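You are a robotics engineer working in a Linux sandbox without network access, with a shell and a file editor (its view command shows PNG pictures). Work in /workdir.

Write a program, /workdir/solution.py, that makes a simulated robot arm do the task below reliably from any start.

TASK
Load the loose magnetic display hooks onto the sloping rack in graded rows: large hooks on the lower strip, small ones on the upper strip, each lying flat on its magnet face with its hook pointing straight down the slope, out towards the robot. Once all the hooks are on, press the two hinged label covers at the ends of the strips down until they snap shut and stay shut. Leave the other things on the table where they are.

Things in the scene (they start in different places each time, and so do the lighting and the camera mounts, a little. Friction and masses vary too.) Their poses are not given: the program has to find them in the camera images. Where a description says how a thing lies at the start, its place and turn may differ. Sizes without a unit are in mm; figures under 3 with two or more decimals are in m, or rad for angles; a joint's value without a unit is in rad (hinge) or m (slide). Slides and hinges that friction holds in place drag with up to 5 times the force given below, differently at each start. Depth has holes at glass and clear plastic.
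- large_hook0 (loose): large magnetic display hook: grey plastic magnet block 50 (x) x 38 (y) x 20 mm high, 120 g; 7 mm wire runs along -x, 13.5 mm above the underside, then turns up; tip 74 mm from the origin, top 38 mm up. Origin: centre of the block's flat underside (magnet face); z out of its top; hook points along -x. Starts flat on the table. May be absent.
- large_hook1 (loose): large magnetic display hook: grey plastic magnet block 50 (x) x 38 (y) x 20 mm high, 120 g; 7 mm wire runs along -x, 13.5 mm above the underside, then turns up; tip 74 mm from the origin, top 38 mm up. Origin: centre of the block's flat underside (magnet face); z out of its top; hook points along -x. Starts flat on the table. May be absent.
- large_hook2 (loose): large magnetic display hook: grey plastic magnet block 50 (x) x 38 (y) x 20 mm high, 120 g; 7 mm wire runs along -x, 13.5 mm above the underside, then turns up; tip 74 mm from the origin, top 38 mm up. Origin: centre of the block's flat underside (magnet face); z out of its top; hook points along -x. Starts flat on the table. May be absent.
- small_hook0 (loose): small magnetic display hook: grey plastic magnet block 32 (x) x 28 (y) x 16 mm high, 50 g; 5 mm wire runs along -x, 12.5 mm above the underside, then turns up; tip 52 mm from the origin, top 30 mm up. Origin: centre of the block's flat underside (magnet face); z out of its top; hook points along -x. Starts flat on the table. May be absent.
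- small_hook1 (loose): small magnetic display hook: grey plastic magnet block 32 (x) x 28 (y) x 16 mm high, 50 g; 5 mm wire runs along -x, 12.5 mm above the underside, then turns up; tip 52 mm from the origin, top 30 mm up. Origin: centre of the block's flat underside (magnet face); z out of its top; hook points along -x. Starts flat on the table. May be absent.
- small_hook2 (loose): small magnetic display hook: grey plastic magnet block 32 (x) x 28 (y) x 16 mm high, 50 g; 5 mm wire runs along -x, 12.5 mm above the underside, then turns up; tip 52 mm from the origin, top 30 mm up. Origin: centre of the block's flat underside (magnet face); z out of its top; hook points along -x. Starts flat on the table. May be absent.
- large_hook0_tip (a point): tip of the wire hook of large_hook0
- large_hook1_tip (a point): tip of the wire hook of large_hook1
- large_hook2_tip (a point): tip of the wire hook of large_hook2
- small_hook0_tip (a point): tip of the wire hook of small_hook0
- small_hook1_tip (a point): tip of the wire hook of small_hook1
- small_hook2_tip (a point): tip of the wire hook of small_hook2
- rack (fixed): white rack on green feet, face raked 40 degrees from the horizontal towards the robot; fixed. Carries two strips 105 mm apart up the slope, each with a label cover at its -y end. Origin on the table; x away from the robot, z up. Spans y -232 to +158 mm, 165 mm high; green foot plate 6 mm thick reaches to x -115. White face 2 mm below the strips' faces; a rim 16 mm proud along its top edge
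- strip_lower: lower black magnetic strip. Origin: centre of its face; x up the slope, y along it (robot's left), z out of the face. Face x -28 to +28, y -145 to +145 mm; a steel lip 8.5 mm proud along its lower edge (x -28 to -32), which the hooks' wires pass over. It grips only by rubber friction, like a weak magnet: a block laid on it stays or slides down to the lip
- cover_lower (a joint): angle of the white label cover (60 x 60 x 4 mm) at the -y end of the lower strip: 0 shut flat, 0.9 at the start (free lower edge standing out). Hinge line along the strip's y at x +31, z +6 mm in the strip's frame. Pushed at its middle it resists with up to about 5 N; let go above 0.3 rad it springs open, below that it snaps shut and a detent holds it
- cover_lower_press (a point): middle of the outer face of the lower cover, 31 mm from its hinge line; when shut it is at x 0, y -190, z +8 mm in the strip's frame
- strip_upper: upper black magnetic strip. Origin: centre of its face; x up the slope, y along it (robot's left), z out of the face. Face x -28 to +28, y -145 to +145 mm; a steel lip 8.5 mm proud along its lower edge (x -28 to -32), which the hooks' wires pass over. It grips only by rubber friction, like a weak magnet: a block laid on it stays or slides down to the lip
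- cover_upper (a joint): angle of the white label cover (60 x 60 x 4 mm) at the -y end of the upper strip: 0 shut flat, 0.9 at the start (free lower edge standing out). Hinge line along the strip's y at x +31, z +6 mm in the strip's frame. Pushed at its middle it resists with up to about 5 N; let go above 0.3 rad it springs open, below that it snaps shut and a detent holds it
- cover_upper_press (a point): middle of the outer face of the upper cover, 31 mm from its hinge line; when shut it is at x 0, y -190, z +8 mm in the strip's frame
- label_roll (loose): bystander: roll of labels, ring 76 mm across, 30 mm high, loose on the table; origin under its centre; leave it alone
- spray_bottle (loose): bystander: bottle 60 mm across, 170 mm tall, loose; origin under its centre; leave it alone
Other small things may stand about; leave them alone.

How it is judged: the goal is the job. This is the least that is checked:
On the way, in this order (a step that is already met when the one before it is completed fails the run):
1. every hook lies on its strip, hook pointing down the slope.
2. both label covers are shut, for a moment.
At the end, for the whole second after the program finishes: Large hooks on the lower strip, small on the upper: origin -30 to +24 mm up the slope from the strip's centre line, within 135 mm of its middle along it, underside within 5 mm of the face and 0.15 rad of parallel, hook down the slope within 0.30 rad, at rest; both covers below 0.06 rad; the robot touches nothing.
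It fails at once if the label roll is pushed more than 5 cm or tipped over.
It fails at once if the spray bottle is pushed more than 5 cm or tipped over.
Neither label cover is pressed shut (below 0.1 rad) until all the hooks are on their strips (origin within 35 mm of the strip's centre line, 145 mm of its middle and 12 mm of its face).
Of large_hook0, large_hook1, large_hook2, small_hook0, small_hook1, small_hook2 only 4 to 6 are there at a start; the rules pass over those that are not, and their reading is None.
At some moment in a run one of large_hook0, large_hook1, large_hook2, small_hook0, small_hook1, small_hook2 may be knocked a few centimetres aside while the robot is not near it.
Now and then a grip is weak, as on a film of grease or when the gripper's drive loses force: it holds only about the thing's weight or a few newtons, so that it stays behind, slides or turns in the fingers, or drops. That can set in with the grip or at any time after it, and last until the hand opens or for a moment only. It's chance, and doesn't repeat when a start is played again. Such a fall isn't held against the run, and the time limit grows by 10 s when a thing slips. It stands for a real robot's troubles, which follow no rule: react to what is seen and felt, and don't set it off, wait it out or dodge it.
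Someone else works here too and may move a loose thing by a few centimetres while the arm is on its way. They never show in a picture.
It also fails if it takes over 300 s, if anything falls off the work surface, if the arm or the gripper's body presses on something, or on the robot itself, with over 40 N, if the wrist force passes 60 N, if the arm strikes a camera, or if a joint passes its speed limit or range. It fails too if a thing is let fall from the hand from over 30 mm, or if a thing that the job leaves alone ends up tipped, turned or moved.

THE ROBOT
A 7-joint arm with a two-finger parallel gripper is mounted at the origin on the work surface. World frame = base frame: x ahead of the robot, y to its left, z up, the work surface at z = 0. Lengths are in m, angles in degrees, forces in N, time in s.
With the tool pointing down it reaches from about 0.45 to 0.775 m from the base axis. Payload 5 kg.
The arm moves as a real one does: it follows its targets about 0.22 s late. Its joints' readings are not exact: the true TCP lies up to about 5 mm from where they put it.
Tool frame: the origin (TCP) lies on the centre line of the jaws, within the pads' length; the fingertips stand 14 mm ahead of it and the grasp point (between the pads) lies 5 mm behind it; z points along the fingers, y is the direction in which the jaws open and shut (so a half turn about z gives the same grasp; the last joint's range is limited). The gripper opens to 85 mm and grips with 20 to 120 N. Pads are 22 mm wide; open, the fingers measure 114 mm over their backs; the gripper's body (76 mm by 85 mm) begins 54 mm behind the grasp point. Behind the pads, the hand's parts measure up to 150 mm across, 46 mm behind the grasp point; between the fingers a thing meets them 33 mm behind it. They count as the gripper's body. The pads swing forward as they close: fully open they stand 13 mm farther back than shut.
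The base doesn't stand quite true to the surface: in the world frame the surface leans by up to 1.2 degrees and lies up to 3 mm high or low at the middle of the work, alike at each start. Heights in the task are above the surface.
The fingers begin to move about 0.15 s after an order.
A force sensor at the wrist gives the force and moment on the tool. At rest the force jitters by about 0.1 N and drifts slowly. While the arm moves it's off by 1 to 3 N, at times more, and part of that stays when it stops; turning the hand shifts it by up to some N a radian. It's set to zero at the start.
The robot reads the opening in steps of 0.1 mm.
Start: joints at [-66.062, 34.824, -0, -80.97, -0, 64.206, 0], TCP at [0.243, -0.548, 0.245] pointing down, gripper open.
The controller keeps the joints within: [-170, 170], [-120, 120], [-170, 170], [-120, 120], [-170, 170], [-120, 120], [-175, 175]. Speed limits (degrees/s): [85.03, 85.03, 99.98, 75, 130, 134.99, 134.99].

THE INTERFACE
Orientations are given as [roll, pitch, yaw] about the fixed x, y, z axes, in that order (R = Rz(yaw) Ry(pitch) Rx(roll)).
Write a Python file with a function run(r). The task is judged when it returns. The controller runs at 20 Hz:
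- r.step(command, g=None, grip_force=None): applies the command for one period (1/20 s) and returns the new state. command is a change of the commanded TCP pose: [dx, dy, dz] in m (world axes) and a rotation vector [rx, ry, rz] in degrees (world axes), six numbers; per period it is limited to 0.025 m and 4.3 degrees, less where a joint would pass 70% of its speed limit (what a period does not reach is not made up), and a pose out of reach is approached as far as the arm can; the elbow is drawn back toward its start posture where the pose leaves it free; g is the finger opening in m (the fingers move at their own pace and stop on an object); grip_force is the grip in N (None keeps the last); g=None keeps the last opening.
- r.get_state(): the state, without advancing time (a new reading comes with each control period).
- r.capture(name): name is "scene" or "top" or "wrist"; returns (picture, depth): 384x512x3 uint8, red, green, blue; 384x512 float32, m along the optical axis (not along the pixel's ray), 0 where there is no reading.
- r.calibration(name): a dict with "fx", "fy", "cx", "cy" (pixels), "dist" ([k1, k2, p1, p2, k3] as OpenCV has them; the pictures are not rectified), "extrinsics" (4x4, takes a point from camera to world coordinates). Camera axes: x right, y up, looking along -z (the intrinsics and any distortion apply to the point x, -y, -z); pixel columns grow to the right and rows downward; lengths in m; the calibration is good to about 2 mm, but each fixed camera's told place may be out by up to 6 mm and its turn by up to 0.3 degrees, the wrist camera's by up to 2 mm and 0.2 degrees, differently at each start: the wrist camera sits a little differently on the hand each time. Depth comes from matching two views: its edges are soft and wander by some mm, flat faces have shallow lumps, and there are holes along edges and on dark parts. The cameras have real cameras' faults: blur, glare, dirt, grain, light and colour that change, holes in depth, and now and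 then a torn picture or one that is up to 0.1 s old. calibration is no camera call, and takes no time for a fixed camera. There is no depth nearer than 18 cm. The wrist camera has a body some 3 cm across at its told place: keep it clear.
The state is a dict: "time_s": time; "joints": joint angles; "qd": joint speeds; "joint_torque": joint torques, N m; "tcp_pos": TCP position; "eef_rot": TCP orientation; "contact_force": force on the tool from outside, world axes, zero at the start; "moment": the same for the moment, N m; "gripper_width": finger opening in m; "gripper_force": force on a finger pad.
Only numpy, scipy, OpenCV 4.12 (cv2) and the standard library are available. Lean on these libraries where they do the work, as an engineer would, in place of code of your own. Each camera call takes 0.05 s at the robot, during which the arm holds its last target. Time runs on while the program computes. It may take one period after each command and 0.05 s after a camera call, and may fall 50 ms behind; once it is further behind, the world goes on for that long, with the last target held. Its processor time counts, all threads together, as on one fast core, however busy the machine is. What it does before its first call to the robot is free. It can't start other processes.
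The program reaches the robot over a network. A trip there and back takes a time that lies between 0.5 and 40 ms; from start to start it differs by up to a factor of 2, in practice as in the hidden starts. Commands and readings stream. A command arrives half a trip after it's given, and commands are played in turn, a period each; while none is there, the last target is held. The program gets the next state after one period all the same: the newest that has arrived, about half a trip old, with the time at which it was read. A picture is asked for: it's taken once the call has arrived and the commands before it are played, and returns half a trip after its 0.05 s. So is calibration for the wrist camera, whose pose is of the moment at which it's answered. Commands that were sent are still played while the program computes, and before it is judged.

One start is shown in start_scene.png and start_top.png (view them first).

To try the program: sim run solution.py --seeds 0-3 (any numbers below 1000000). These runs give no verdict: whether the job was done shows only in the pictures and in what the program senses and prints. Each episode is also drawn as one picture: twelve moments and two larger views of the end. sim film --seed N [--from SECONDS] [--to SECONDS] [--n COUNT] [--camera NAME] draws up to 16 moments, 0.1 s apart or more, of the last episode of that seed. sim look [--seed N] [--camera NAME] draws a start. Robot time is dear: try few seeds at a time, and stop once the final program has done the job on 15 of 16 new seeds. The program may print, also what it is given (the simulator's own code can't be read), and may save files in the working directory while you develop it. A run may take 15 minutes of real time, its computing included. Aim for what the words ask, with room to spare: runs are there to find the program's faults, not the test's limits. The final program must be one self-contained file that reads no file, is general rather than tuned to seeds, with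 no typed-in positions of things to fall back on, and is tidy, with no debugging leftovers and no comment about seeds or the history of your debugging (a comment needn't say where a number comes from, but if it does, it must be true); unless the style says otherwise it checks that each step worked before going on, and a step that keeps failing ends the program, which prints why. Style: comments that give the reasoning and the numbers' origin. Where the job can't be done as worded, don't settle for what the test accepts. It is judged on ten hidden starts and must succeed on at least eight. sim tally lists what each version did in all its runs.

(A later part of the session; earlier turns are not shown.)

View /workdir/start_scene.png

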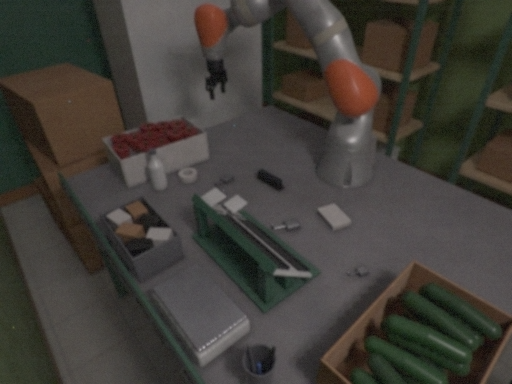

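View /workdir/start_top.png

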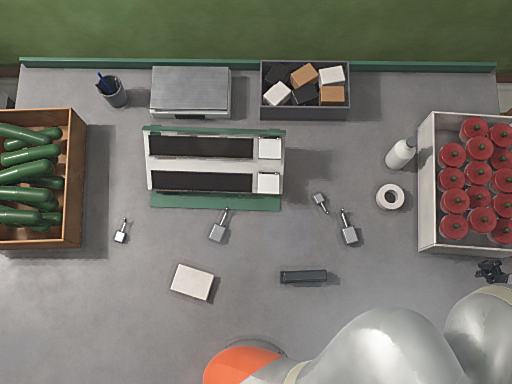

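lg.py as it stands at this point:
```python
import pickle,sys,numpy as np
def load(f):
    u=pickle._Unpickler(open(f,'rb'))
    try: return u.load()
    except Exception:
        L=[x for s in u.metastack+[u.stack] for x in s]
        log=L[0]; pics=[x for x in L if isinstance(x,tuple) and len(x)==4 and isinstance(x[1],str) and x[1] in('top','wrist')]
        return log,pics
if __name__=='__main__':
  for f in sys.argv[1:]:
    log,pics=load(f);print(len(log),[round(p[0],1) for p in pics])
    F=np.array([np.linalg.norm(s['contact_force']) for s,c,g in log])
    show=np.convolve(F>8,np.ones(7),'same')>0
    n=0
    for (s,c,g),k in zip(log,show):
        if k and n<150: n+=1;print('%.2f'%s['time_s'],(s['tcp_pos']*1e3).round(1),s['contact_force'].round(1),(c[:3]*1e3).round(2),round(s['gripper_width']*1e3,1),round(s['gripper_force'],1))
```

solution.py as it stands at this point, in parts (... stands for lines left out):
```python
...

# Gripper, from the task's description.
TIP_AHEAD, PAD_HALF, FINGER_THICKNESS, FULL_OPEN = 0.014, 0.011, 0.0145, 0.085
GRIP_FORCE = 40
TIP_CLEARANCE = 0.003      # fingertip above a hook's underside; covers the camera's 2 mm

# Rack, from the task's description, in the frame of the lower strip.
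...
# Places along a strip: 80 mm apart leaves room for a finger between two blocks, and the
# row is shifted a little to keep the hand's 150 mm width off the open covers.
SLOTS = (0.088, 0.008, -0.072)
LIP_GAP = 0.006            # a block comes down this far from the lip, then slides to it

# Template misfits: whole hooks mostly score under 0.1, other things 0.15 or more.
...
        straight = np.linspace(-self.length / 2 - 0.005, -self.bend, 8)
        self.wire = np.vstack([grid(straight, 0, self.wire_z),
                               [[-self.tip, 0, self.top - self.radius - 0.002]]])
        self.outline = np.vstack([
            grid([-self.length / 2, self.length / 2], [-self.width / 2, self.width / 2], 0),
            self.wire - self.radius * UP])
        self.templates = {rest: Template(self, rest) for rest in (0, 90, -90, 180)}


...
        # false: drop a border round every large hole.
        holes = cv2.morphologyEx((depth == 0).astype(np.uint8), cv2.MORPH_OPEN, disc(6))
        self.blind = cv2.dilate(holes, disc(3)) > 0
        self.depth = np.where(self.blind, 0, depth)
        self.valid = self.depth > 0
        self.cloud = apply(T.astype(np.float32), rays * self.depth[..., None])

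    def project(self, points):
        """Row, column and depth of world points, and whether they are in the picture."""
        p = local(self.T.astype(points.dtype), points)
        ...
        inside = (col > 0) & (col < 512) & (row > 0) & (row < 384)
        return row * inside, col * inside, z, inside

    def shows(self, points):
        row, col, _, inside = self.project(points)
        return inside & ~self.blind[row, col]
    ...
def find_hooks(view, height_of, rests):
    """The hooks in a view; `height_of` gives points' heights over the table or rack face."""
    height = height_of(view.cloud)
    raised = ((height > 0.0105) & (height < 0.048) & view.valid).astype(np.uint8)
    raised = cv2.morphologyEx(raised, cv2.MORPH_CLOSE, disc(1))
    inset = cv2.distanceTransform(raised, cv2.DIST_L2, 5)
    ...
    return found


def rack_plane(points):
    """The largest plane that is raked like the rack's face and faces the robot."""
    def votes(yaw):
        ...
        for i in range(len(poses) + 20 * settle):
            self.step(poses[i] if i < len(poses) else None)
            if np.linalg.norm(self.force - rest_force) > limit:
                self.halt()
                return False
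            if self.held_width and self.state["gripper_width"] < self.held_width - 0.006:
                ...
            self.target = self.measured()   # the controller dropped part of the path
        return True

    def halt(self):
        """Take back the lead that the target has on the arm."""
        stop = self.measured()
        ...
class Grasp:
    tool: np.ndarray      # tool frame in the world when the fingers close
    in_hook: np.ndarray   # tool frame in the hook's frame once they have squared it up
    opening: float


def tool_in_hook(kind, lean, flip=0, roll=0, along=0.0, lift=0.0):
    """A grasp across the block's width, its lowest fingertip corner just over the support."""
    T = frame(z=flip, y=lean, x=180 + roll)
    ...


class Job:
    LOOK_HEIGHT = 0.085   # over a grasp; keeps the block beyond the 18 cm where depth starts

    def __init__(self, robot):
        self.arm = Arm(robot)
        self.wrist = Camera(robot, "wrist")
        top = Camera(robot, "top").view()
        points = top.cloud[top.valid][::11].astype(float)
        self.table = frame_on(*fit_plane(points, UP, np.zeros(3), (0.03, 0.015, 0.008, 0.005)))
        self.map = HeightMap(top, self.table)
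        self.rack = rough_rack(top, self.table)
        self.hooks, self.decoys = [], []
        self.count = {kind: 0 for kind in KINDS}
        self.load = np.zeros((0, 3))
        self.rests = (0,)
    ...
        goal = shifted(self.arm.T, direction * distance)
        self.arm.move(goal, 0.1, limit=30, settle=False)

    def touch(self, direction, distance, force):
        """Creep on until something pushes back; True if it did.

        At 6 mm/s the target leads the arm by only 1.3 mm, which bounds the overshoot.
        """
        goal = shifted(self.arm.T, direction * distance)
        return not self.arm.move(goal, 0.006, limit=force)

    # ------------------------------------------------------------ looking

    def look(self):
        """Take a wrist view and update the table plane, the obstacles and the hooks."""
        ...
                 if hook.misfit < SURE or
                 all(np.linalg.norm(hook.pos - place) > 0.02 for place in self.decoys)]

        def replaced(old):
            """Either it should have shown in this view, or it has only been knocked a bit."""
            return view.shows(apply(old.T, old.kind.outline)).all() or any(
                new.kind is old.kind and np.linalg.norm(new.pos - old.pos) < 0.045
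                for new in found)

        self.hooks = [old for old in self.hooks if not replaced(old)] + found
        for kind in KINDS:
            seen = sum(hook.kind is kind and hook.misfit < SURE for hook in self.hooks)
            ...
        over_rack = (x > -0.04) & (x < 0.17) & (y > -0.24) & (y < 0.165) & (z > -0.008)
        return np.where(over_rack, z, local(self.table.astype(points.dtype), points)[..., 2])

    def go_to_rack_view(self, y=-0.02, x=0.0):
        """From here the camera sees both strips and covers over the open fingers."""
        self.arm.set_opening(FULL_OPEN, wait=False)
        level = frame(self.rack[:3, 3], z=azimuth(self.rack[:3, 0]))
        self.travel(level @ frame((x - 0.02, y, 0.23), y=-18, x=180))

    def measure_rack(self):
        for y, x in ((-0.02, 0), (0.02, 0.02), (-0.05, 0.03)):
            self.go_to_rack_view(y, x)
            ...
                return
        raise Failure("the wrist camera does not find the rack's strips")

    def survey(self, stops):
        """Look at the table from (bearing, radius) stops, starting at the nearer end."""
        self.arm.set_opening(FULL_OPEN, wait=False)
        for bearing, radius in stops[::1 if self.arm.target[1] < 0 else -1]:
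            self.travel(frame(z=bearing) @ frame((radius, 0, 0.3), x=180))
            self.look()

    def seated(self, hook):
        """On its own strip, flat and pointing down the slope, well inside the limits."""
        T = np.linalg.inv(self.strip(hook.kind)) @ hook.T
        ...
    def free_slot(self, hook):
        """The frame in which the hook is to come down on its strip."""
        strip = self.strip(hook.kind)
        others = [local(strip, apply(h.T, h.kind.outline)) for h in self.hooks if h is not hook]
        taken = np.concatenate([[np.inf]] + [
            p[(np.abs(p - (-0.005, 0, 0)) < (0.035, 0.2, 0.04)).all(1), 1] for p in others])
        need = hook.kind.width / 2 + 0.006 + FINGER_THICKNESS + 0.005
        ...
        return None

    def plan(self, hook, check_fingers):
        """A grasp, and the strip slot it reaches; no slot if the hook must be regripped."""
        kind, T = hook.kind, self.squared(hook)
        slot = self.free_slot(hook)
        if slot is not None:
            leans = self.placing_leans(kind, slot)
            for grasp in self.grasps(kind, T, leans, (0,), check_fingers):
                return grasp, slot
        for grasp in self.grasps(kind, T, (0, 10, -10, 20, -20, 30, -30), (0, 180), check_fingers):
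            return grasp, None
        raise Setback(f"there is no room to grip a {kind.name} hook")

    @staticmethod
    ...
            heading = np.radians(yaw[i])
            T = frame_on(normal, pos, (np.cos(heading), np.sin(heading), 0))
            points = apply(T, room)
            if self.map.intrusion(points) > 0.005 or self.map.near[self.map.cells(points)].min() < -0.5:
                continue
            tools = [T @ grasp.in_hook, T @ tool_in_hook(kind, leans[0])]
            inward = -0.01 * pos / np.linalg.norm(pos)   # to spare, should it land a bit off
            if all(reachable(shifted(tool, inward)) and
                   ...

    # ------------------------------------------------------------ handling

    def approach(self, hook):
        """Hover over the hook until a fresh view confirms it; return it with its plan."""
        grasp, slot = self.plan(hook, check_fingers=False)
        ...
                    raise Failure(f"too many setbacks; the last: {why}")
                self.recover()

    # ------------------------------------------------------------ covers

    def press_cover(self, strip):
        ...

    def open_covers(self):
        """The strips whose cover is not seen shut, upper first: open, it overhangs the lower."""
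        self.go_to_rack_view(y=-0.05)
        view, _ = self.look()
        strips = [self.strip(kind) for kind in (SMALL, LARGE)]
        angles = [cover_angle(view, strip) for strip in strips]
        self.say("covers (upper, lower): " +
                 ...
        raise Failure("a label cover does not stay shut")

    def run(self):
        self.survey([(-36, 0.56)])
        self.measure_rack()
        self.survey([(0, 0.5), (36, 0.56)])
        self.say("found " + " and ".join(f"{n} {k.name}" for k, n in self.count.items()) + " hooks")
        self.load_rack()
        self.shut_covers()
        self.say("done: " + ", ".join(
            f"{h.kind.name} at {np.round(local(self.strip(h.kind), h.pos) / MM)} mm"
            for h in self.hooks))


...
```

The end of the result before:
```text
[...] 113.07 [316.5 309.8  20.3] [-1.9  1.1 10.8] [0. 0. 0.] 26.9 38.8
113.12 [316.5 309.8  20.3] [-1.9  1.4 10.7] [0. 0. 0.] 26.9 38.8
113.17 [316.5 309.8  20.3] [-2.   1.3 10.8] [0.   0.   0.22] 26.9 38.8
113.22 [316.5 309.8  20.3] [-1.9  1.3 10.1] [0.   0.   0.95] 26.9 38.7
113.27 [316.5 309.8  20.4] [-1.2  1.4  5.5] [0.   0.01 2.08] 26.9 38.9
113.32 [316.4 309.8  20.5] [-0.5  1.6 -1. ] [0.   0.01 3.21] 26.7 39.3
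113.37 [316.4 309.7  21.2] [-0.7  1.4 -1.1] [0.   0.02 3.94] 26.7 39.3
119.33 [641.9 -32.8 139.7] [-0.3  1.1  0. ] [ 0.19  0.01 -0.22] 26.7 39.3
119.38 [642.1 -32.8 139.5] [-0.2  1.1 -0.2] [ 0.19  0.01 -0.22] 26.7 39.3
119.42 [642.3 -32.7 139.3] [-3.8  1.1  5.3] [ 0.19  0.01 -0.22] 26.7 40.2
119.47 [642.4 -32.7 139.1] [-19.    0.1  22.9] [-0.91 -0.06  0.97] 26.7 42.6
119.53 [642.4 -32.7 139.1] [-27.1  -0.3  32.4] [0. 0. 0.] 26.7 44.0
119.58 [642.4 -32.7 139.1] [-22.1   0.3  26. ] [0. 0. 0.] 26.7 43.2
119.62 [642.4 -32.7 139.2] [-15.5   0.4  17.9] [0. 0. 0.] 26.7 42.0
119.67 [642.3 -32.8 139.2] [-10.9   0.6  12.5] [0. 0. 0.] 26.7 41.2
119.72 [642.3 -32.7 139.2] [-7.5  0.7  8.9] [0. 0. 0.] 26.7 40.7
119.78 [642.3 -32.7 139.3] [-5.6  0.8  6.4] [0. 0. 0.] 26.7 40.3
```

```bash
cd /workdir; cat > v4.py <<'E'
from lg import *
import cv2
log,pics=load('d/run_21942542.pkl')
pw=None
for s,c,g in log:
    k=(round(s['gripper_width']*1e3,1),round(s['gripper_force']))
    if (56<s['time_s']<61 or 93.4<s['time_s']<98.3 or 19<s['time_s']<24) and k!=pw: print('%.2f'%s['time_s'],(s['tcp_pos']*1e3).round(1),s['contact_force'].round(1),s['moment'].round(2),k)
    pw=k
T=[];Z=[]
for p in [pics[i] for i in (7,8,11,12,14,13)]:
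    T.append(p[3][0][0][:,:,::-1]); d=p[3][0][1]; z=cv2.applyColorMap(np.clip((d-.17)/.1*255,0,255).astype('u1'),cv2.COLORMAP_TURBO);z[d==0]=0;Z.append(z)
cv2.imwrite('a.png',np.vstack([np.hstack(T[:3]),np.hstack(T[3:]),np.hstack(Z[:3])]))
E
python3 v4.py
```

View /workdir/a.png

```text
19.12 [515.6 305.3  22.1] [-0.1  1.4 -0.3] [ 0.3  -0.21  0.02] (52.5, 0)
19.17 [515.6 305.3  22.1] [-0.   1.3 -0.1] [ 0.29 -0.21  0.01] (45.3, 0)
19.22 [515.7 305.3  22.2] [1.1 2.2 3. ] [ 0.39  0.08 -0.05] (37.9, 4)
19.27 [515.8 305.4  22.4] [0.2 1.6 4.9] [ 0.17 -0.02  0.  ] (36.9, 41)
19.52 [515.8 305.4  22.4] [0.8 1.8 2.3] [ 0.3  -0.22  0.03] (36.9, 40)
56.21 [ 344.  -338.4   25.5] [0.8 1.3 4.2] [ 0.09 -0.11 -0.  ] (36.9, 39)
56.26 [ 344.  -338.3   25.7] [ 0.9  0.8 -1.7] [-0.07 -0.41  0.02] (36.9, 40)
56.46 [ 343.9 -338.2   32.2] [ 0.8  0.2 -1.7] [-0.08 -0.41  0.02] (36.9, 41)
56.51 [ 343.9 -338.2   35.3] [ 0.7  0.5 -1.6] [-0.07 -0.39  0.02] (37.6, 13)
56.56 [ 343.9 -338.2   38.6] [ 1.5 -0.2 -2.5] [-0.12 -0.48  0.02] (36.7, 41)
56.61 [ 343.9 -338.3   41.7] [ 0.7  0.3 -1. ] [-0.07 -0.39  0.02] (36.7, 46)
93.42 [419.4  18.1  22.6] [ 0.7  1.3 -1.1] [ 0.09 -0.21  0.03] (26.7, 39)
97.08 [623.7  46.  153.9] [-0.2  0.7 -0.2] [-0.05  0.61  0.01] (26.5, 44)
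```

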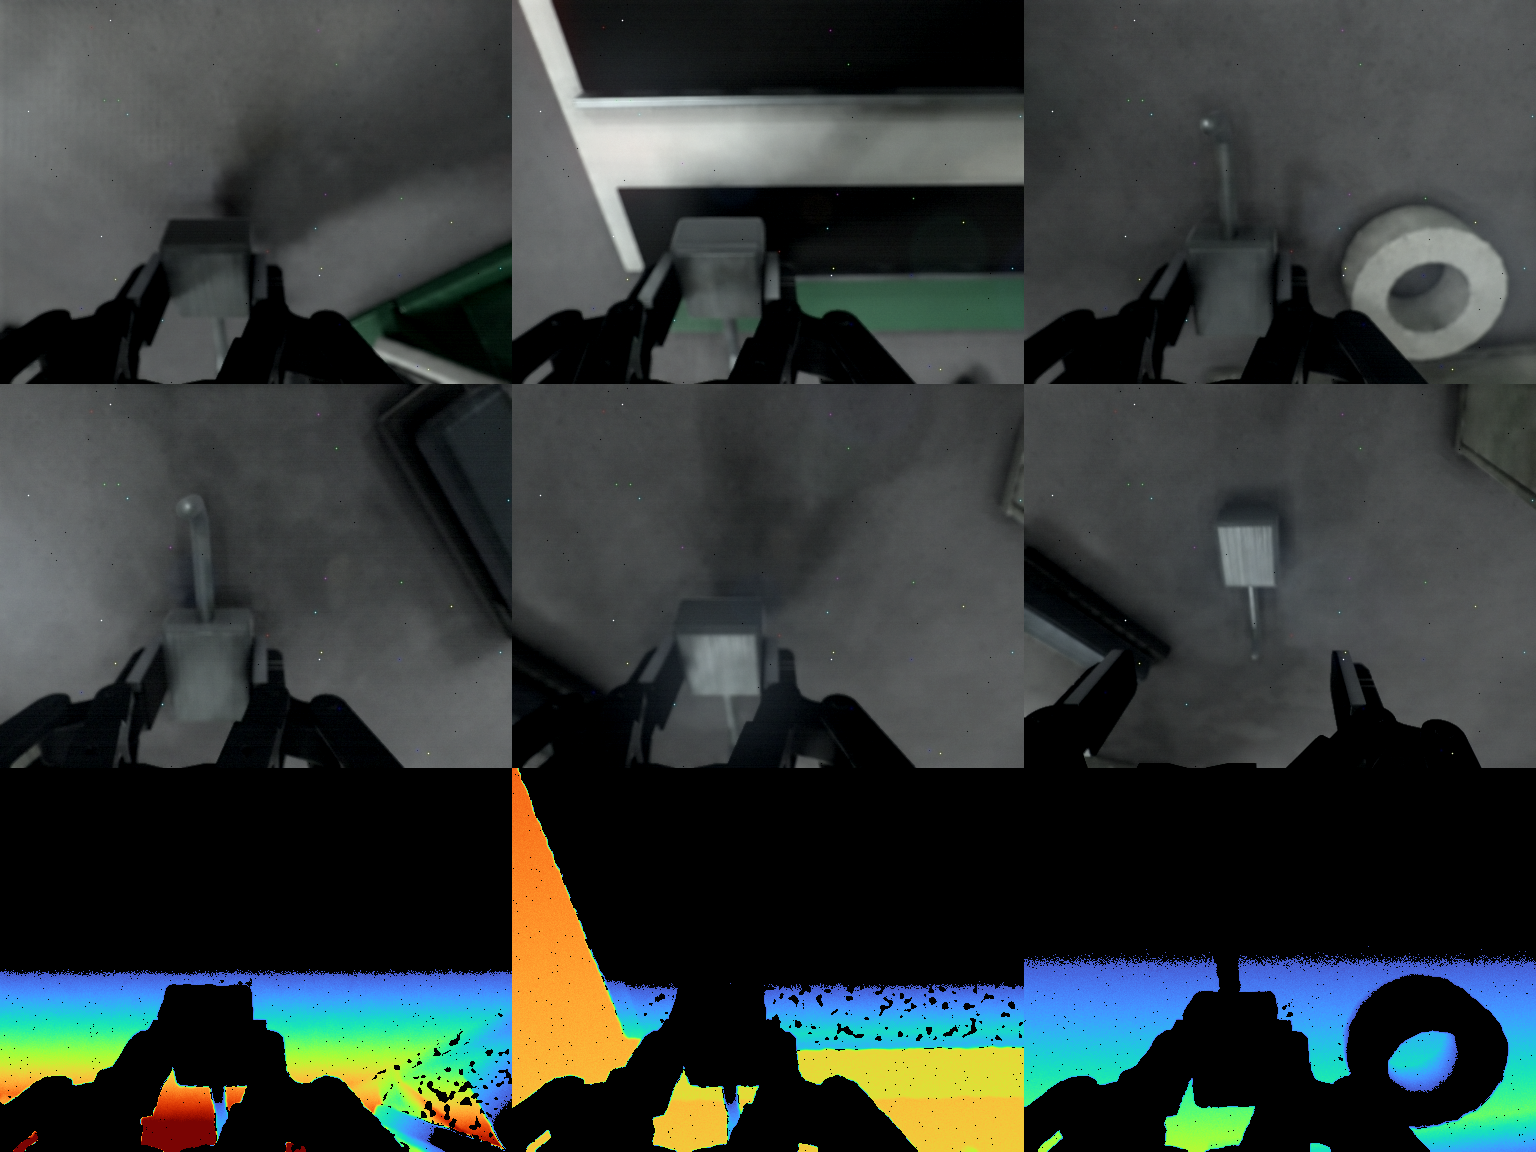

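```bash
cd /workdir; rm d/run_*; cat > ed.py <<'E'
class Ed:
    def __init__(s,f='solution.py'): s.f=f; s.s=open(f).read()
    def rep(s,a,b):
        assert s.s.count(a)==1,(s.s.count(a),a)
        s.s=s.s.replace(a,b)
    def between(s,a,b,new):
        assert s.s.count(a)==1,a
        i=s.s.index(a); j=s.s.index(b,i)
        s.s=s.s[:i]+new+s.s[j:]
    def save(s): open(s.f,'w').write(s.s)
E
python3 - <<'E'
from ed import Ed
e=Ed();rep=e.rep
rep("GRIP_FORCE = 40\n","GRIP_FORCE = 20            # the least there is: a hook that hits something gives way in the pads\n")
rep("LIP_GAP = 0.006            # a block comes down this far from the lip, then slides to it","LIP_GAP = 0.006            # a block is laid this far above the lip, so as not to land on it")
rep("(height < 0.048)","(height < 0.06)")
rep('''        self.depth = np.where(self.blind, 0, depth)
''','''        self.depth = np.where(self.blind, 0, depth)
        self.too_near = depth < 0.195   # in the hand or part of it, if all else is farther
''')
rep('''        self.outline = np.vstack([
            grid([-self.length / 2, self.length / 2], [-self.width / 2, self.width / 2], 0),
            self.wire - self.radius * UP])
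''','''        self.corners = grid([-self.length / 2, self.length / 2],
                            [-self.width / 2, self.width / 2], [0, self.height])
        self.outline = np.vstack([self.corners[::2], self.wire - self.radius * UP])
''')
rep('''def rack_plane(points):''','''def slip_in_hand(view, fingers, kind, T):
    """How far the held hook has slipped from the frame T: (along, up, pitch) in that frame.

    It is too near the camera to give depth, but the hole it leaves is a sharp silhouette.
    Between flat pads it can only slide in their plane and turn about the jaws' axis.
    """
    window = np.s_[180:, 90:350]   # where the block shows between the fingers
    weights = np.where(fingers, 0, np.where(view.too_near, 1, -1))[window].astype(np.float32)
    points = np.vstack([kind.corners, [[-kind.length / 2, 0, kind.wire_z]], kind.wire[-2:]])

    def best(alongs, ups, pitches):
        slips = grid(alongs, ups, pitches)
        turns = Rotation.from_euler("y", slips[:, 2:], degrees=True).as_matrix()
        middle = kind.height / 2 * UP
        moved = (points - middle) @ turns.transpose(0, 2, 1) + middle
        moved[..., ::2] += slips[:, None, :2]
        row, col, z = view.pixels(apply(T, moved))
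        pixels = np.round(8 * np.dstack([col - window[1].start, row - window[0].start]))
        # Gravity slides it down rather than along; the weights are in pixels of overlap.
        scores = -(np.abs(slips) / (0.001, 0.001, 1)) @ (120, 30, 8)
        for i, corners in enumerate(pixels.astype(np.int32)):
            mask = np.zeros(weights.shape, np.uint8)
            cv2.fillConvexPoly(mask, cv2.convexHull(corners[:8]), 1, shift=3)
            thickness = round(2 * kind.radius * view.K[0, 0] / z[i, 9])
            cv2.polylines(mask, [corners[8:]], False, 1, thickness, shift=3)
            scores[i] += cv2.mean(weights, mask)[0] * cv2.countNonZero(mask)
        return slips[scores.argmax()]

    along, up, pitch = best(np.arange(-8, 9, 4) * MM, np.arange(-15, 4, 3) * MM,
                            np.arange(-72, 73, 8))
    return best(along + np.arange(-2, 3) * MM, up + np.arange(-3, 4) * MM,
                pitch + np.arange(-6, 7, 2))


def rack_plane(points):''')
e.between("    def project(self, points):","    def shows(",'''    def pixels(self, points):
        """Row, column and depth of world points."""
        p = local(self.T.astype(points.dtype), points)
        z = np.maximum(p[..., 2], 1e-3)
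        return (p[..., 1] / z * self.K[1, 1] + self.K[1, 2],
                p[..., 0] / z * self.K[0, 0] + self.K[0, 2], z)

    def project(self, points):
        """The same, fit for indexing, and whether the points are in the picture."""
        row, col, z = self.pixels(points)
        row, col = (row + 0.5).astype(np.int32), (col + 0.5).astype(np.int32)
        inside = (col > 0) & (col < 512) & (row > 0) & (row < 384)
        return row * inside, col * inside, z, inside

    def sees_through(self, hook):
        """Whether the camera now sees past where the block or the wire was."""
        template = hook.kind.templates[hook.rest]
        points = apply(hook.T @ np.linalg.inv(template.to_hook), template.points)
        row, col, z, inside = self.project(points)
        beyond = inside & (self.depth[row, col] > z + 0.008)
        return beyond[template.part == 0].mean() > 0.25 or beyond[template.part == 1].mean() > 0.6

''')
e.between("    def halt(self):","    def move(",'''    def halt(self, push):
        """Take back the lead that the target has on the arm, and yield 0.5 mm to the push."""
        stop = self.measured()
        stop[:3] += 0.0005 * push / np.linalg.norm(push)
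        lead = np.abs((stop - self.target) / ([0.02] * 3 + [2] * 3)).max()
        for pose in np.linspace(self.target, stop, int(lead) + 2)[1:]:
            self.step(pose)
        self.wait(0.25)

''')
rep("self.halt()","self.halt(self.force - rest_force)")
e.between("    def touch(self","    # ------------------------------------------------------------ looking",'''    def touch(self, direction, distance, force):
        """Creep on until something pushes back; True if it did.

        Arm and rack together are about 90 N/mm stiff, and the arm runs on for some 0.1 s
        after contact: at 2.5 mm/s that makes about 20 N.
        """
        goal = shifted(self.arm.T, direction * distance)
        return not self.arm.move(goal, 0.0025, limit=force)

''')
e.between("        def replaced(old):","        self.hooks = [old for",'''        def replaced(old):
            """Either its place is now empty, or it was found again at most a knock away."""
            return view.sees_through(old) or any(
                np.linalg.norm(new.pos - old.pos) < (0.045 if new.kind is old.kind else 0.02)
                for new in found)

''')
e.between("    def go_to_rack_view(","    def measure_rack(",'''    def over_rack(self, offset, pitch):
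        """A tool frame that faces the rack, offset from the middle of the lower strip."""
        return frame(self.rack[:3, 3], z=azimuth(self.rack[:3, 0])) @ frame(offset, y=pitch, x=180)

    def go_to_rack_view(self, y=-0.02, x=0.0):
        """From here the camera sees both strips and covers over the open fingers."""
        self.arm.set_opening(FULL_OPEN, wait=False)
        self.travel(self.over_rack((x - 0.02, y, 0.23), -18))

    def check_rack(self, y=-0.02, x=0.0):
        """Look at the rack afresh: only what is seen now counts as lying on it."""
        self.go_to_rack_view(y, x)
        self.hooks = [hook for hook in self.hooks if not self.seated(hook)]
        return self.look()[0]

    def learn_fingers(self):
        """Note which pixels the fingers cover when they hold each size of block."""
        for kind in KINDS:
            self.arm.set_opening(kind.width - 0.001)
            self.wrist.robot.capture("wrist")
            near = self.wrist.view().too_near.astype(np.uint8)
            self.fingers[kind] = cv2.dilate(cv2.morphologyEx(near, cv2.MORPH_OPEN, disc(4)),
                                            disc(2)) > 0

'''.replace('''            self.wrist.robot.capture("wrist")\n''',''))
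e.between("    def survey(","    def seated(",'''    def survey(self, stops):
        """Look down at the table from (x, y, yaw) stops, starting at the nearer end."""
        self.arm.set_opening(FULL_OPEN, wait=False)
        for x, y, yaw in stops[::1 if self.arm.target[1] < 0 else -1]:
            self.travel(frame((x, y, 0.32), z=yaw, x=180))
            self.look()

''')
rep('''        self.hooks, self.decoys = [], []
''','''        self.hooks, self.decoys, self.fingers = [], [], {}
''')
rep('''    LOOK_HEIGHT = 0.085   # over a grasp; keeps the block beyond the 18 cm where depth starts
''','''    LOOK_HEIGHT = 0.085   # over a grasp; keeps the block beyond the 18 cm where depth starts
    # Camera stops that cover the ground within the arm's reach: right of the rack, before
    # it and left of it; and a wider round for when a hook has gone missing.
    STOPS = [(0.47, -0.28, -70), (0.47, 0.0, 0), (0.47, 0.28, 70)]
    WIDE_STOPS = [(0.3, -0.36, -50), (0.6, -0.3, -25), (0.43, -0.13, -15), (0.43, 0.13, 15),
                  (0.6, 0.3, 25), (0.3, 0.36, 50)]
''')
rep('''        others = [local(strip, apply(h.T, h.kind.outline)) for h in self.hooks if h is not hook]
''','''        others = [local(strip, apply(h.T, h.kind.outline)) for h in self.hooks if h is not hook]
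''')
rep("            if self.map.intrusion(points) > 0.005 or self.map.near[self.map.cells(points)].min() < -0.5:\n","""            unseen = np.mean(self.map.near[self.map.cells(points)] < -0.5)
            if self.map.intrusion(points) > 0.005 or unseen > 0.2:
""")
rep('''            tools = [T @ grasp.in_hook, T @ tool_in_hook(kind, leans[0])]''','''            tools = [T @ grasp.in_hook, T @ tool_in_hook(kind, leans[0])]''')
e.between("    def approach(self","    # ------------------------------------------------------------ covers",'''    def find_again(self, hook):
        """Take a view from close by and return the hook as it lies now."""
        _, found = self.look()
        near = [h for h in found if h.kind is hook.kind and h.misfit < SURE + 0.04
                and np.linalg.norm(h.pos - hook.pos) < 0.07]
        if not near:
            self.decoys.append(hook.pos)
            self.hooks = [h for h in self.hooks if np.linalg.norm(h.pos - hook.pos) > 0.02]
            raise Setback(f"the {hook.kind.name} hook is not where it was")
        return min(near, key=lambda h: np.linalg.norm(h.pos - hook.pos))

    def approach(self, hook):
        """Hover over the hook until a fresh view confirms it; return it with its plan."""
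        grasp, direct = self.plan(hook, check_fingers=False)
        for _ in range(4):
            self.arm.set_opening(FULL_OPEN, wait=False)
            self.travel(shifted(grasp.tool, self.LOOK_HEIGHT * UP))
            hook = self.find_again(hook)
            if hook.rest:
                raise Setback(f"the {hook.kind.name} hook has fallen over")
            grasp, direct = self.plan(hook, check_fingers=True)
            change = pose_of(shifted(grasp.tool, self.LOOK_HEIGHT * UP)) - self.arm.target
            if np.linalg.norm(change[:3]) < 0.025 and np.abs(change[3:]).max() < 15:
                return hook, grasp, direct
        raise Setback(f"the views of a {hook.kind.name} hook do not agree")

    def pick(self, hook, grasp):
        arm = self.arm
        arm.set_opening(grasp.opening, wait=False)
        if not arm.move(shifted(grasp.tool, 0.04 * UP), 0.12):
            raise Setback("the hand met something over the hook")
        if self.wrist.view().sees_through(hook):
            raise Setback("the hook was moved at the last moment")
        if not arm.move(grasp.tool, 0.045, limit=5):
            raise Setback("the fingers met something on the way down")
        width = arm.set_opening(0.0)
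        self.hooks.remove(hook)
        if abs(width - hook.kind.width) > 0.004:
            raise Setback(f"the fingers closed to {width / MM:.1f} mm, not on the block")
        arm.held_width = width
        self.load = local(grasp.in_hook, hook.kind.outline)
        self.withdraw(hook.T[:3, 2], 0.02)

    def check_grip(self, view, kind, grasp):
        """Update the grasp if the hook has slipped; return by how many degrees it turned."""
        along, up, pitch = slip_in_hand(view, self.fingers[kind], kind,
                                        self.arm.T @ np.linalg.inv(grasp.in_hook))
        self.say(f"in hand {along / MM:+.0f} {up / MM:+.0f} mm {pitch:+.0f} deg")
        if np.hypot(along, up) > 0.0025 or abs(pitch) > 3:
            middle = kind.height / 2 * UP
            slip = frame(middle + (along, 0, up), y=pitch) @ frame(-middle)
            grasp.in_hook, grasp.slipped = np.linalg.inv(slip) @ grasp.in_hook, True
            self.load = local(grasp.in_hook, kind.outline)
        return abs(pitch)

    def set_down(self, kind, grasp, goal):
        """Lower the held hook until it rests on the surface at goal, and let go."""
        arm, normal = self.arm, goal[:3, 2]
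        tool = goal @ grasp.in_hook
        self.travel(shifted(tool, 0.02 * normal), settle=False)
        doubt = 0.006 if grasp.slipped else 0.003
        if (arm.move(shifted(tool, (doubt + 0.003) * normal), 0.04, limit=6, settle=False)
                and arm.move(shifted(tool, doubt * normal), 0.008, limit=4, settle=False)
                and not self.touch(-normal, doubt + 0.008, 2.5)):
            raise Setback("the hook met no surface")
        gap = (arm.target[:3] - tool[:3, 3]) @ normal
        self.say(f"touched down {gap / MM:+.1f} mm from the expected height")
        arm.set_opening(kind.width + 0.014)
        self.load = self.load[:0]
        self.hooks.append(Hook(kind, goal, 0, DOUBTFUL))
        self.withdraw(-arm.T[:3, 2] + 0.5 * UP, 0.022)

    def put_on_strip(self, hook, grasp):
        """Return False, still holding the hook, if this grasp does not get it there."""
        # Stop short of the strip, where the camera sees it over the held block.
        kind = hook.kind
        x, _, z = frame(y=-RAKE)[:3, 0] * kind.strip_x
        self.travel(self.over_rack((x - 0.085, 0.01, z + 0.11), -8))
        view, _ = self.look()
        turned = self.check_grip(view, kind, grasp)
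        slot = self.free_slot(hook)
        if slot is None or turned > 14:
            return False
        if grasp.slipped:
            slot = slot @ frame((0.004, 0, 0))
        if not reachable(slot @ frame((0, 0, 0.02)) @ grasp.in_hook):
            return False
        self.set_down(kind, grasp, slot)
        return True

    def put_on_table(self, hook, grasp):
        spot = self.staging_spot(hook, grasp)
        self.travel(shifted(spot @ grasp.in_hook, 0.07 * UP))
        if self.check_grip(self.wrist.view(), hook.kind, grasp) > 3:
            spot = self.staging_spot(hook, grasp)
        self.set_down(hook.kind, grasp, spot)

    def topple(self, hook):
        """Push a hook that lies on its side over onto its magnet face."""
        kind, arm = hook.kind, self.arm
        self.travel(self.topple_path(hook)[0] @ frame((0.03, 0, -self.LOOK_HEIGHT)))
        hook = self.find_again(hook)
        if abs(hook.rest) != 90:
            return
        start, end = self.topple_path(hook)
        arm.set_opening(0.0)
        self.travel(shifted(start, 0.03 * UP), settle=False)
        if arm.move(start, 0.03, limit=5):
            arm.move(end, 0.03, limit=8)
        arm.set_opening(FULL_OPEN, wait=False)
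        self.travel(start @ frame((0.03, 0, -self.LOOK_HEIGHT)))
        self.hooks.remove(hook)
        self.look()

    def topple_path(self, hook):
        """The shut fingers push on the block's top, rising so that friction helps it over."""
        kind = hook.kind
        push = -hook.T[:3, 2] * (1, 1, 0)
        push /= np.linalg.norm(push)
        middle = apply(hook.T, kind.height / 2 * UP)
        tips = middle - push * (kind.height / 2 + PAD_HALF + 0.008) + 0.03 * kind.width * UP
        for turn in (0, 180, 90, -90):
            start = frame(tips + TIP_AHEAD * UP, z=azimuth(push) + turn, x=180)
            end = shifted(start, push * (0.008 + 0.9 * kind.height) + 0.45 * kind.width * UP)
            if all(reachable(T) and self.map.intrusion(apply(T, hand_points(0))) < -0.003
                   for T in (start, end)):
                return start, end
        raise Setback("there is no room to push a fallen hook over")

    def handle(self, hook):
        """Take a hook one step nearer to its strip."""
        name = f"{hook.kind.name} hook at {np.round(hook.pos, 3)}"
        if hook.rest == 180:
            raise Failure(f"the {name} lies on its back")
        if hook.rest:
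            self.say(f"{name} lies on its side")
            return self.topple(hook)
        hook, grasp, direct = self.approach(hook)
        if self.seated(hook):
            return
        self.say(f"{name} goes to " + ("its strip" if direct else "a free spot"))
        if not direct:
            self.staging_spot(hook, grasp)   # make sure of one before lifting the hook
        self.pick(hook, grasp)
        if not (direct and self.put_on_strip(hook, grasp)):
            self.put_on_table(hook, grasp)

    def recover(self):
        """Get clear and look at what is under the hand, for hooks in any posture."""
        self.arm.set_opening(max(self.arm.state["gripper_width"] + 0.012, 0.03))
        self.load = self.load[:0]
        self.withdraw(UP, 0.04)
        self.rests = tuple(LARGE.templates)
        x, y = self.arm.target[:2] * max(0.95, 0.44 / np.hypot(*self.arm.target[:2]))
        self.survey([(x, y, azimuth(self.arm.target))])

    def load_rack(self):
        setbacks, searches, swept = 0, 0, False
        while True:
            try:
                loose = [hook for hook in self.hooks if not self.seated(hook)]
                if loose:
                    here = self.arm.target[:3]
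                    self.handle(min(loose, key=lambda h: np.linalg.norm(h.pos - here)
                                    + (h.kind is SMALL)))
                    continue
                if not swept and len(self.hooks) < 6:
                    self.survey(self.STOPS)
                    swept = True
                self.check_rack(y=(-0.02, 0.03)[searches % 2])
                if self.missing():
                    searches += 1
                    if searches > 3:
                        raise Failure("a hook is missing")
                    self.rests = tuple(LARGE.templates)
                    self.survey(self.STOPS if searches % 2 else self.WIDE_STOPS)
                elif all(self.seated(hook) for hook in self.hooks):
                    return
            except Setback as why:
                self.say(why)
                setbacks += 1
                if setbacks > MAX_TRIES:
                    raise Failure(f"too many setbacks; the last: {why}")
                self.recover()

''')
rep('''    opening: float

''','''    opening: float
    slipped: bool = False

''')
rep('''        """A grasp, and the strip slot it reaches; no slot if the hook must be regripped."""''','''        """A grasp, and whether it reaches the strip; if not, the hook must be regripped."""''')
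rep("return grasp, slot\n","return grasp, True\n")
rep("return grasp, None\n","return grasp, False\n")
rep('''        self.go_to_rack_view(y=-0.05)
        view, _ = self.look()
''','''        view = self.check_rack(y=-0.04)
''')
rep('''        self.survey([(-36, 0.56)])
        self.measure_rack()
        self.survey([(0, 0.5), (36, 0.56)])
''','''        self.survey(self.STOPS[:1])
        self.learn_fingers()
        self.measure_rack()
        self.survey(self.STOPS[1:])
''')
rep('''        self.shut_covers()
''','''        self.shut_covers()
        if self.missing() or not all(self.seated(hook) for hook in self.hooks):
            self.load_rack()
''')
e.save()
E
cat > tail.py <<'E'

import pickle as _pk, time as _tm, os as _os
class _Spy:
    def __init__(s,r,d): s.r=r; s.log=[]; s.t=0; s.last=[]; s.d=d; s.n=0
    def get_state(s): return s.r.get_state()
    def step(s,c,g=None,grip_force=None):
        st=s.r.step(c,g=g,grip_force=grip_force); s.log.append((st,np.array(c),g)); s.t=st['time_s']; s.st=st; return st
    def capture(s,n):
        x=s.r.capture(n); s.last=(s.last+[x])[-3:]; return x
    def calibration(s,n):
        c=s.r.calibration(n)
        if s.last:
            s.n+=1
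            _pk.dump((s.t,n,c,s.last[1][0],(median_of_three(*[x[1] for x in s.last])*2e4).astype('u2'),getattr(s,'st',None)),open('%s/p%06.1f.pkl'%(s.d,s.t),'wb')); s.last=[]
        return c
_run=run
def run(r):
    name='d/run_%d'%(_tm.time()*1000%1e8); _os.makedirs(name); s=_Spy(r,name);  print(name)
    try: _run(s)
    finally:
        q=np.array([x[0]['joints'] for x in s.log]); print('qmin',q.min(0).round(),'qmax',q.max(0).round())
        F=np.array([np.linalg.norm(x[0]['contact_force']) for x in s.log]); pk=(F==ndimage.maximum_filter1d(F,21))&(F>12)
        print('F',[(round(s.log[i][0]['time_s'],1),int(F[i])) for i in np.where(pk)[0]])
        _pk.dump(s.log,open(name+'/log.pkl','wb'))
E
cat solution.py tail.py > t.py; df -h . | tail -1; sim run t.py --seeds 2-5
```

```text
/dev/vda        252G  2.1G   80G   3% /
seed 2: ran (191.25 s, 14.44 s of it while the program computed)
  peaks (forces smoothed over 0.04 s; joint_speed as a share of its limit): {'wrist_N': 16.82, 'joint_speed': 0.52}; upsets: ['small_hook2 knocked at 58.8 s', 'large_hook0 was moved 19 mm at 95.6 s']
  printed:
    d/run_22378260
      12.3 s  found 3 large and 2 small hooks
      26.9 s  the views of a large hook do not agree
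      34.2 s  large hook at [0.43  0.399 0.001] goes to a free spot
      41.3 s  in hand +1 +0 mm +4 deg
      45.0 s  touched down +2.5 mm from the expected height
      49.6 s  large hook at [ 0.357  0.357 -0.   ] goes to its strip
      58.0 s  in hand +0 +2 mm -6 deg
      61.4 s  touched down +5.4 mm from the expected height
      62.4 s  there is no room to grip a large hook
      68.6 s  large hook at [0.422 0.086 0.002] goes to a free spot
      75.7 s  in hand +0 +1 mm -2 deg
      78.7 s  touched down +1.3 mm from the expected height
      81.5 s  large hook at [0.43  0.    0.002] goes to its strip
      89.7 s  in hand +0 +2 mm -4 deg
      93.6 s  touched down +4.5 mm from the expected height
      97.8 s  large hook at [ 0.38  -0.204  0.004] goes to a free spot
     104.7 s  in hand -1 +0 mm -6 deg
     108.0 s  touched down +3.8 mm from the expected height
     110.6 s  large hook at [ 0.334 -0.271  0.003] goes to its strip
     118.4 s  in hand +0 +2 mm -6 deg
     122.2 s  touched down +5.2 mm from the expected height
     125.7 s  small hook at [ 0.55  -0.303  0.007] goes to its strip
     134.7 s  in hand +0 +1 mm -4 deg
     139.1 s  touched down +2.8 mm from the expected height
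     155.9 s  small hook at [0.437 0.277 0.001] goes to its strip
     163.6 s  in hand +0 +2 mm +0 deg
     168.5 s  touched down -0.5 mm from the expected height
     188.7 s  covers (upper, lower): 0.01 rad, 0.00 rad
     188.7 s  done: large at [ -1. -72.   1.] mm, large at [-2.  7.  1.] mm, large at [-2. 87.  1.] mm, small at [-12.   7.   1.] mm, small at [-12.  87.   0.] mm
    qmin [ -66.   14.  -33. -118.  -34.    8.  -75.] qmax [ 59.  59.  25. -73.  31.  70. 147.]
    F [(78.5, 18), (186.2, 12)]
seed 3: ran (144.08 s, 7.7 s of it while the program computed)
  peaks (forces smoothed over 0.04 s; joint_speed as a share of its limit): {'wrist_N': 14.44, 'joint_speed': 0.55}; upsets: ['large_hook0 was moved 25 mm at 13.7 s', 'small_hook2 knocked at 37.8 s']
  printed:
    d/run_22378427
      12.9 s  found 3 large and 2 small hooks
      17.4 s  large hook at [ 0.455 -0.017  0.006] goes to its strip
      25.1 s  in hand +0 +2 mm -6 deg
      28.6 s  touched down +4.3 mm from the expected height
      31.9 s  large hook at [0.408 0.222 0.005] goes to its strip
      39.4 s  in hand +0 +2 mm -4 deg
      43.2 s  touched down +3.6 mm from the expected height
      46.8 s  large hook at [ 0.353 -0.313  0.007] goes to its strip
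      54.0 s  in hand +0 +0 mm -4 deg
      58.5 s  touched down +2.1 mm from the expected height
      62.9 s  small hook at [ 0.461 -0.263  0.008] goes to its strip
      71.4 s  in hand +0 +1 mm -2 deg
      75.4 s  touched down +0.4 mm from the expected height
      91.5 s  small hook at [0.455 0.399 0.004] goes to its strip
     100.4 s  in hand +0 +0 mm -4 deg
     107.5 s  touched down -4.6 mm from the expected height
     141.7 s  covers (upper, lower): -0.01 rad, -0.01 rad
     141.7 s  done: large at [-2.  7.  0.] mm, large at [ -1. -71.   0.] mm, large at [-2. 87.  0.] mm, small at [-12.   8.   0.] mm, small at [-13.  87.   0.] mm
    qmin [ -66.   14.  -30. -115.  -35.   13. -131.] qmax [ 46.  51.  24. -81.  33.  70.  97.]
    F [(75.2, 16)]
seed 4: ran (161.48 s, 8.7 s of it while the program computed)
  peaks (forces smoothed over 0.04 s; joint_speed as a share of its limit): {'wrist_N': 14.65, 'joint_speed': 0.69}
  printed:
    d/run_22378287
      13.1 s  found 3 large and 3 small hooks
      15.1 s  large hook at [ 0.423 -0.089  0.004] goes to a free spot
      22.0 s  in hand +1 +1 mm +10 deg
      25.1 s  touched down +5.9 mm from the expected height
      29.8 s  large hook at [ 0.382 -0.248  0.003] goes to its strip
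      37.8 s  in hand +0 +1 mm -6 deg
      41.9 s  touched down +4.5 mm from the expected height
      46.0 s  large hook at [0.523 0.367 0.003] goes to its strip
      54.3 s  in hand +0 +2 mm -4 deg
      58.2 s  touched down +4.7 mm from the expected height
      59.2 s  there is no room to grip a large hook
      64.9 s  large hook at [0.419 0.138 0.003] goes to a free spot
      71.6 s  in hand +0 +1 mm +8 deg
      74.6 s  touched down +5.8 mm from the expected height
      78.9 s  large hook at [0.428 0.218 0.001] goes to its strip
      85.8 s  in hand +0 +1 mm -4 deg
      90.4 s  touched down +4.1 mm from the expected height
      94.5 s  small hook at [0.44  0.001 0.003] goes to its strip
     102.3 s  in hand +0 +0 mm +14 deg
     107.3 s  touched down +7.0 mm from the expected height
     113.0 s  small hook at [0.349 0.362 0.001] goes to its strip
     121.2 s  in hand +0 +1 mm -2 deg
     125.6 s  touched down +0.7 mm from the expected height
     129.3 s  small hook at [ 0.473 -0.171  0.005] goes to its strip
     136.9 s  in hand +0 +3 mm -6 deg
     140.6 s  touched down +4.7 mm from the expected height
     159.1 s  covers (upper, lower): -0.00 rad, -0.01 rad
     159.1 s  done: large at [-1.  8.  0.] mm, large at [-2. 87.  0.] mm, large at [ -1. -70.   0.] mm, small at [-11. -69.   0.] mm, small at [-12.   8.   1.] mm, small at [-12.  83.   0.] mm
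    qmin [ -66.   14.  -47. -119.  -31.   -4.  -51.] qmax [ 61.  54.  23. -81.  49.  71. 144.]
    F [(125.4, 16)]
seed 5: ran (138.62 s, 8.07 s of it while the program computed)
  peaks (forces smoothed over 0.04 s; joint_speed as a share of its limit): {'wrist_N': 11.46, 'joint_speed': 0.67}; upsets: ['small_hook2 knocked at 61.9 s']
  printed:
    d/run_22378151
      12.3 s  found 3 large and 2 small hooks
      14.8 s  large hook at [0.521 0.221 0.   ] goes to its strip
      23.0 s  in hand +0 +2 mm -4 deg
      26.3 s  touched down +4.8 mm from the expected height
      30.2 s  large hook at [0.424 0.029 0.   ] goes to its strip
      37.8 s  in hand +0 +2 mm -4 deg
      41.2 s  touched down +4.6 mm from the expected height
      45.7 s  large hook at [ 0.372  0.236 -0.001] goes to its strip
      51.0 s  the hook slipped out of the fingers
      58.7 s  large hook at [ 0.369  0.233 -0.001] goes to its strip
      67.0 s  in hand +0 +0 mm -4 deg
      73.1 s  touched down +5.4 mm from the expected height
      77.8 s  small hook at [ 0.35  -0.242  0.002] goes to its strip
      85.9 s  in hand +0 +2 mm -6 deg
      89.3 s  touched down +4.7 mm from the expected height
      94.9 s  small hook at [0.613 0.333 0.001] goes to its strip
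     103.1 s  in hand +0 +2 mm -6 deg
     106.7 s  touched down +4.5 mm from the expected height
     136.2 s  covers (upper, lower): 0.00 rad, -0.00 rad
     136.2 s  done: large at [-2. 88.  0.] mm, large at [-2.  7.  1.] mm, large at [ -1. -60.   0.] mm, small at [-11.   7.   1.] mm, small at [-13.  87.   0.] mm
    qmin [ -66.   11.  -31. -120.  -46.    4. -108.] qmax [ 44.  68.  26. -52.  38.  74.  61.]
    F [(62.6, 12), (127.0, 12)]
seed 2 drawn, picture: /workdir/pics/film_15_2.png
seed 3 drawn, picture: /workdir/pics/film_15_3.png
seed 4 drawn, picture: /workdir/pics/film_15_4.png
seed 5 drawn, picture: /workdir/pics/film_15_5.png
4 run
```

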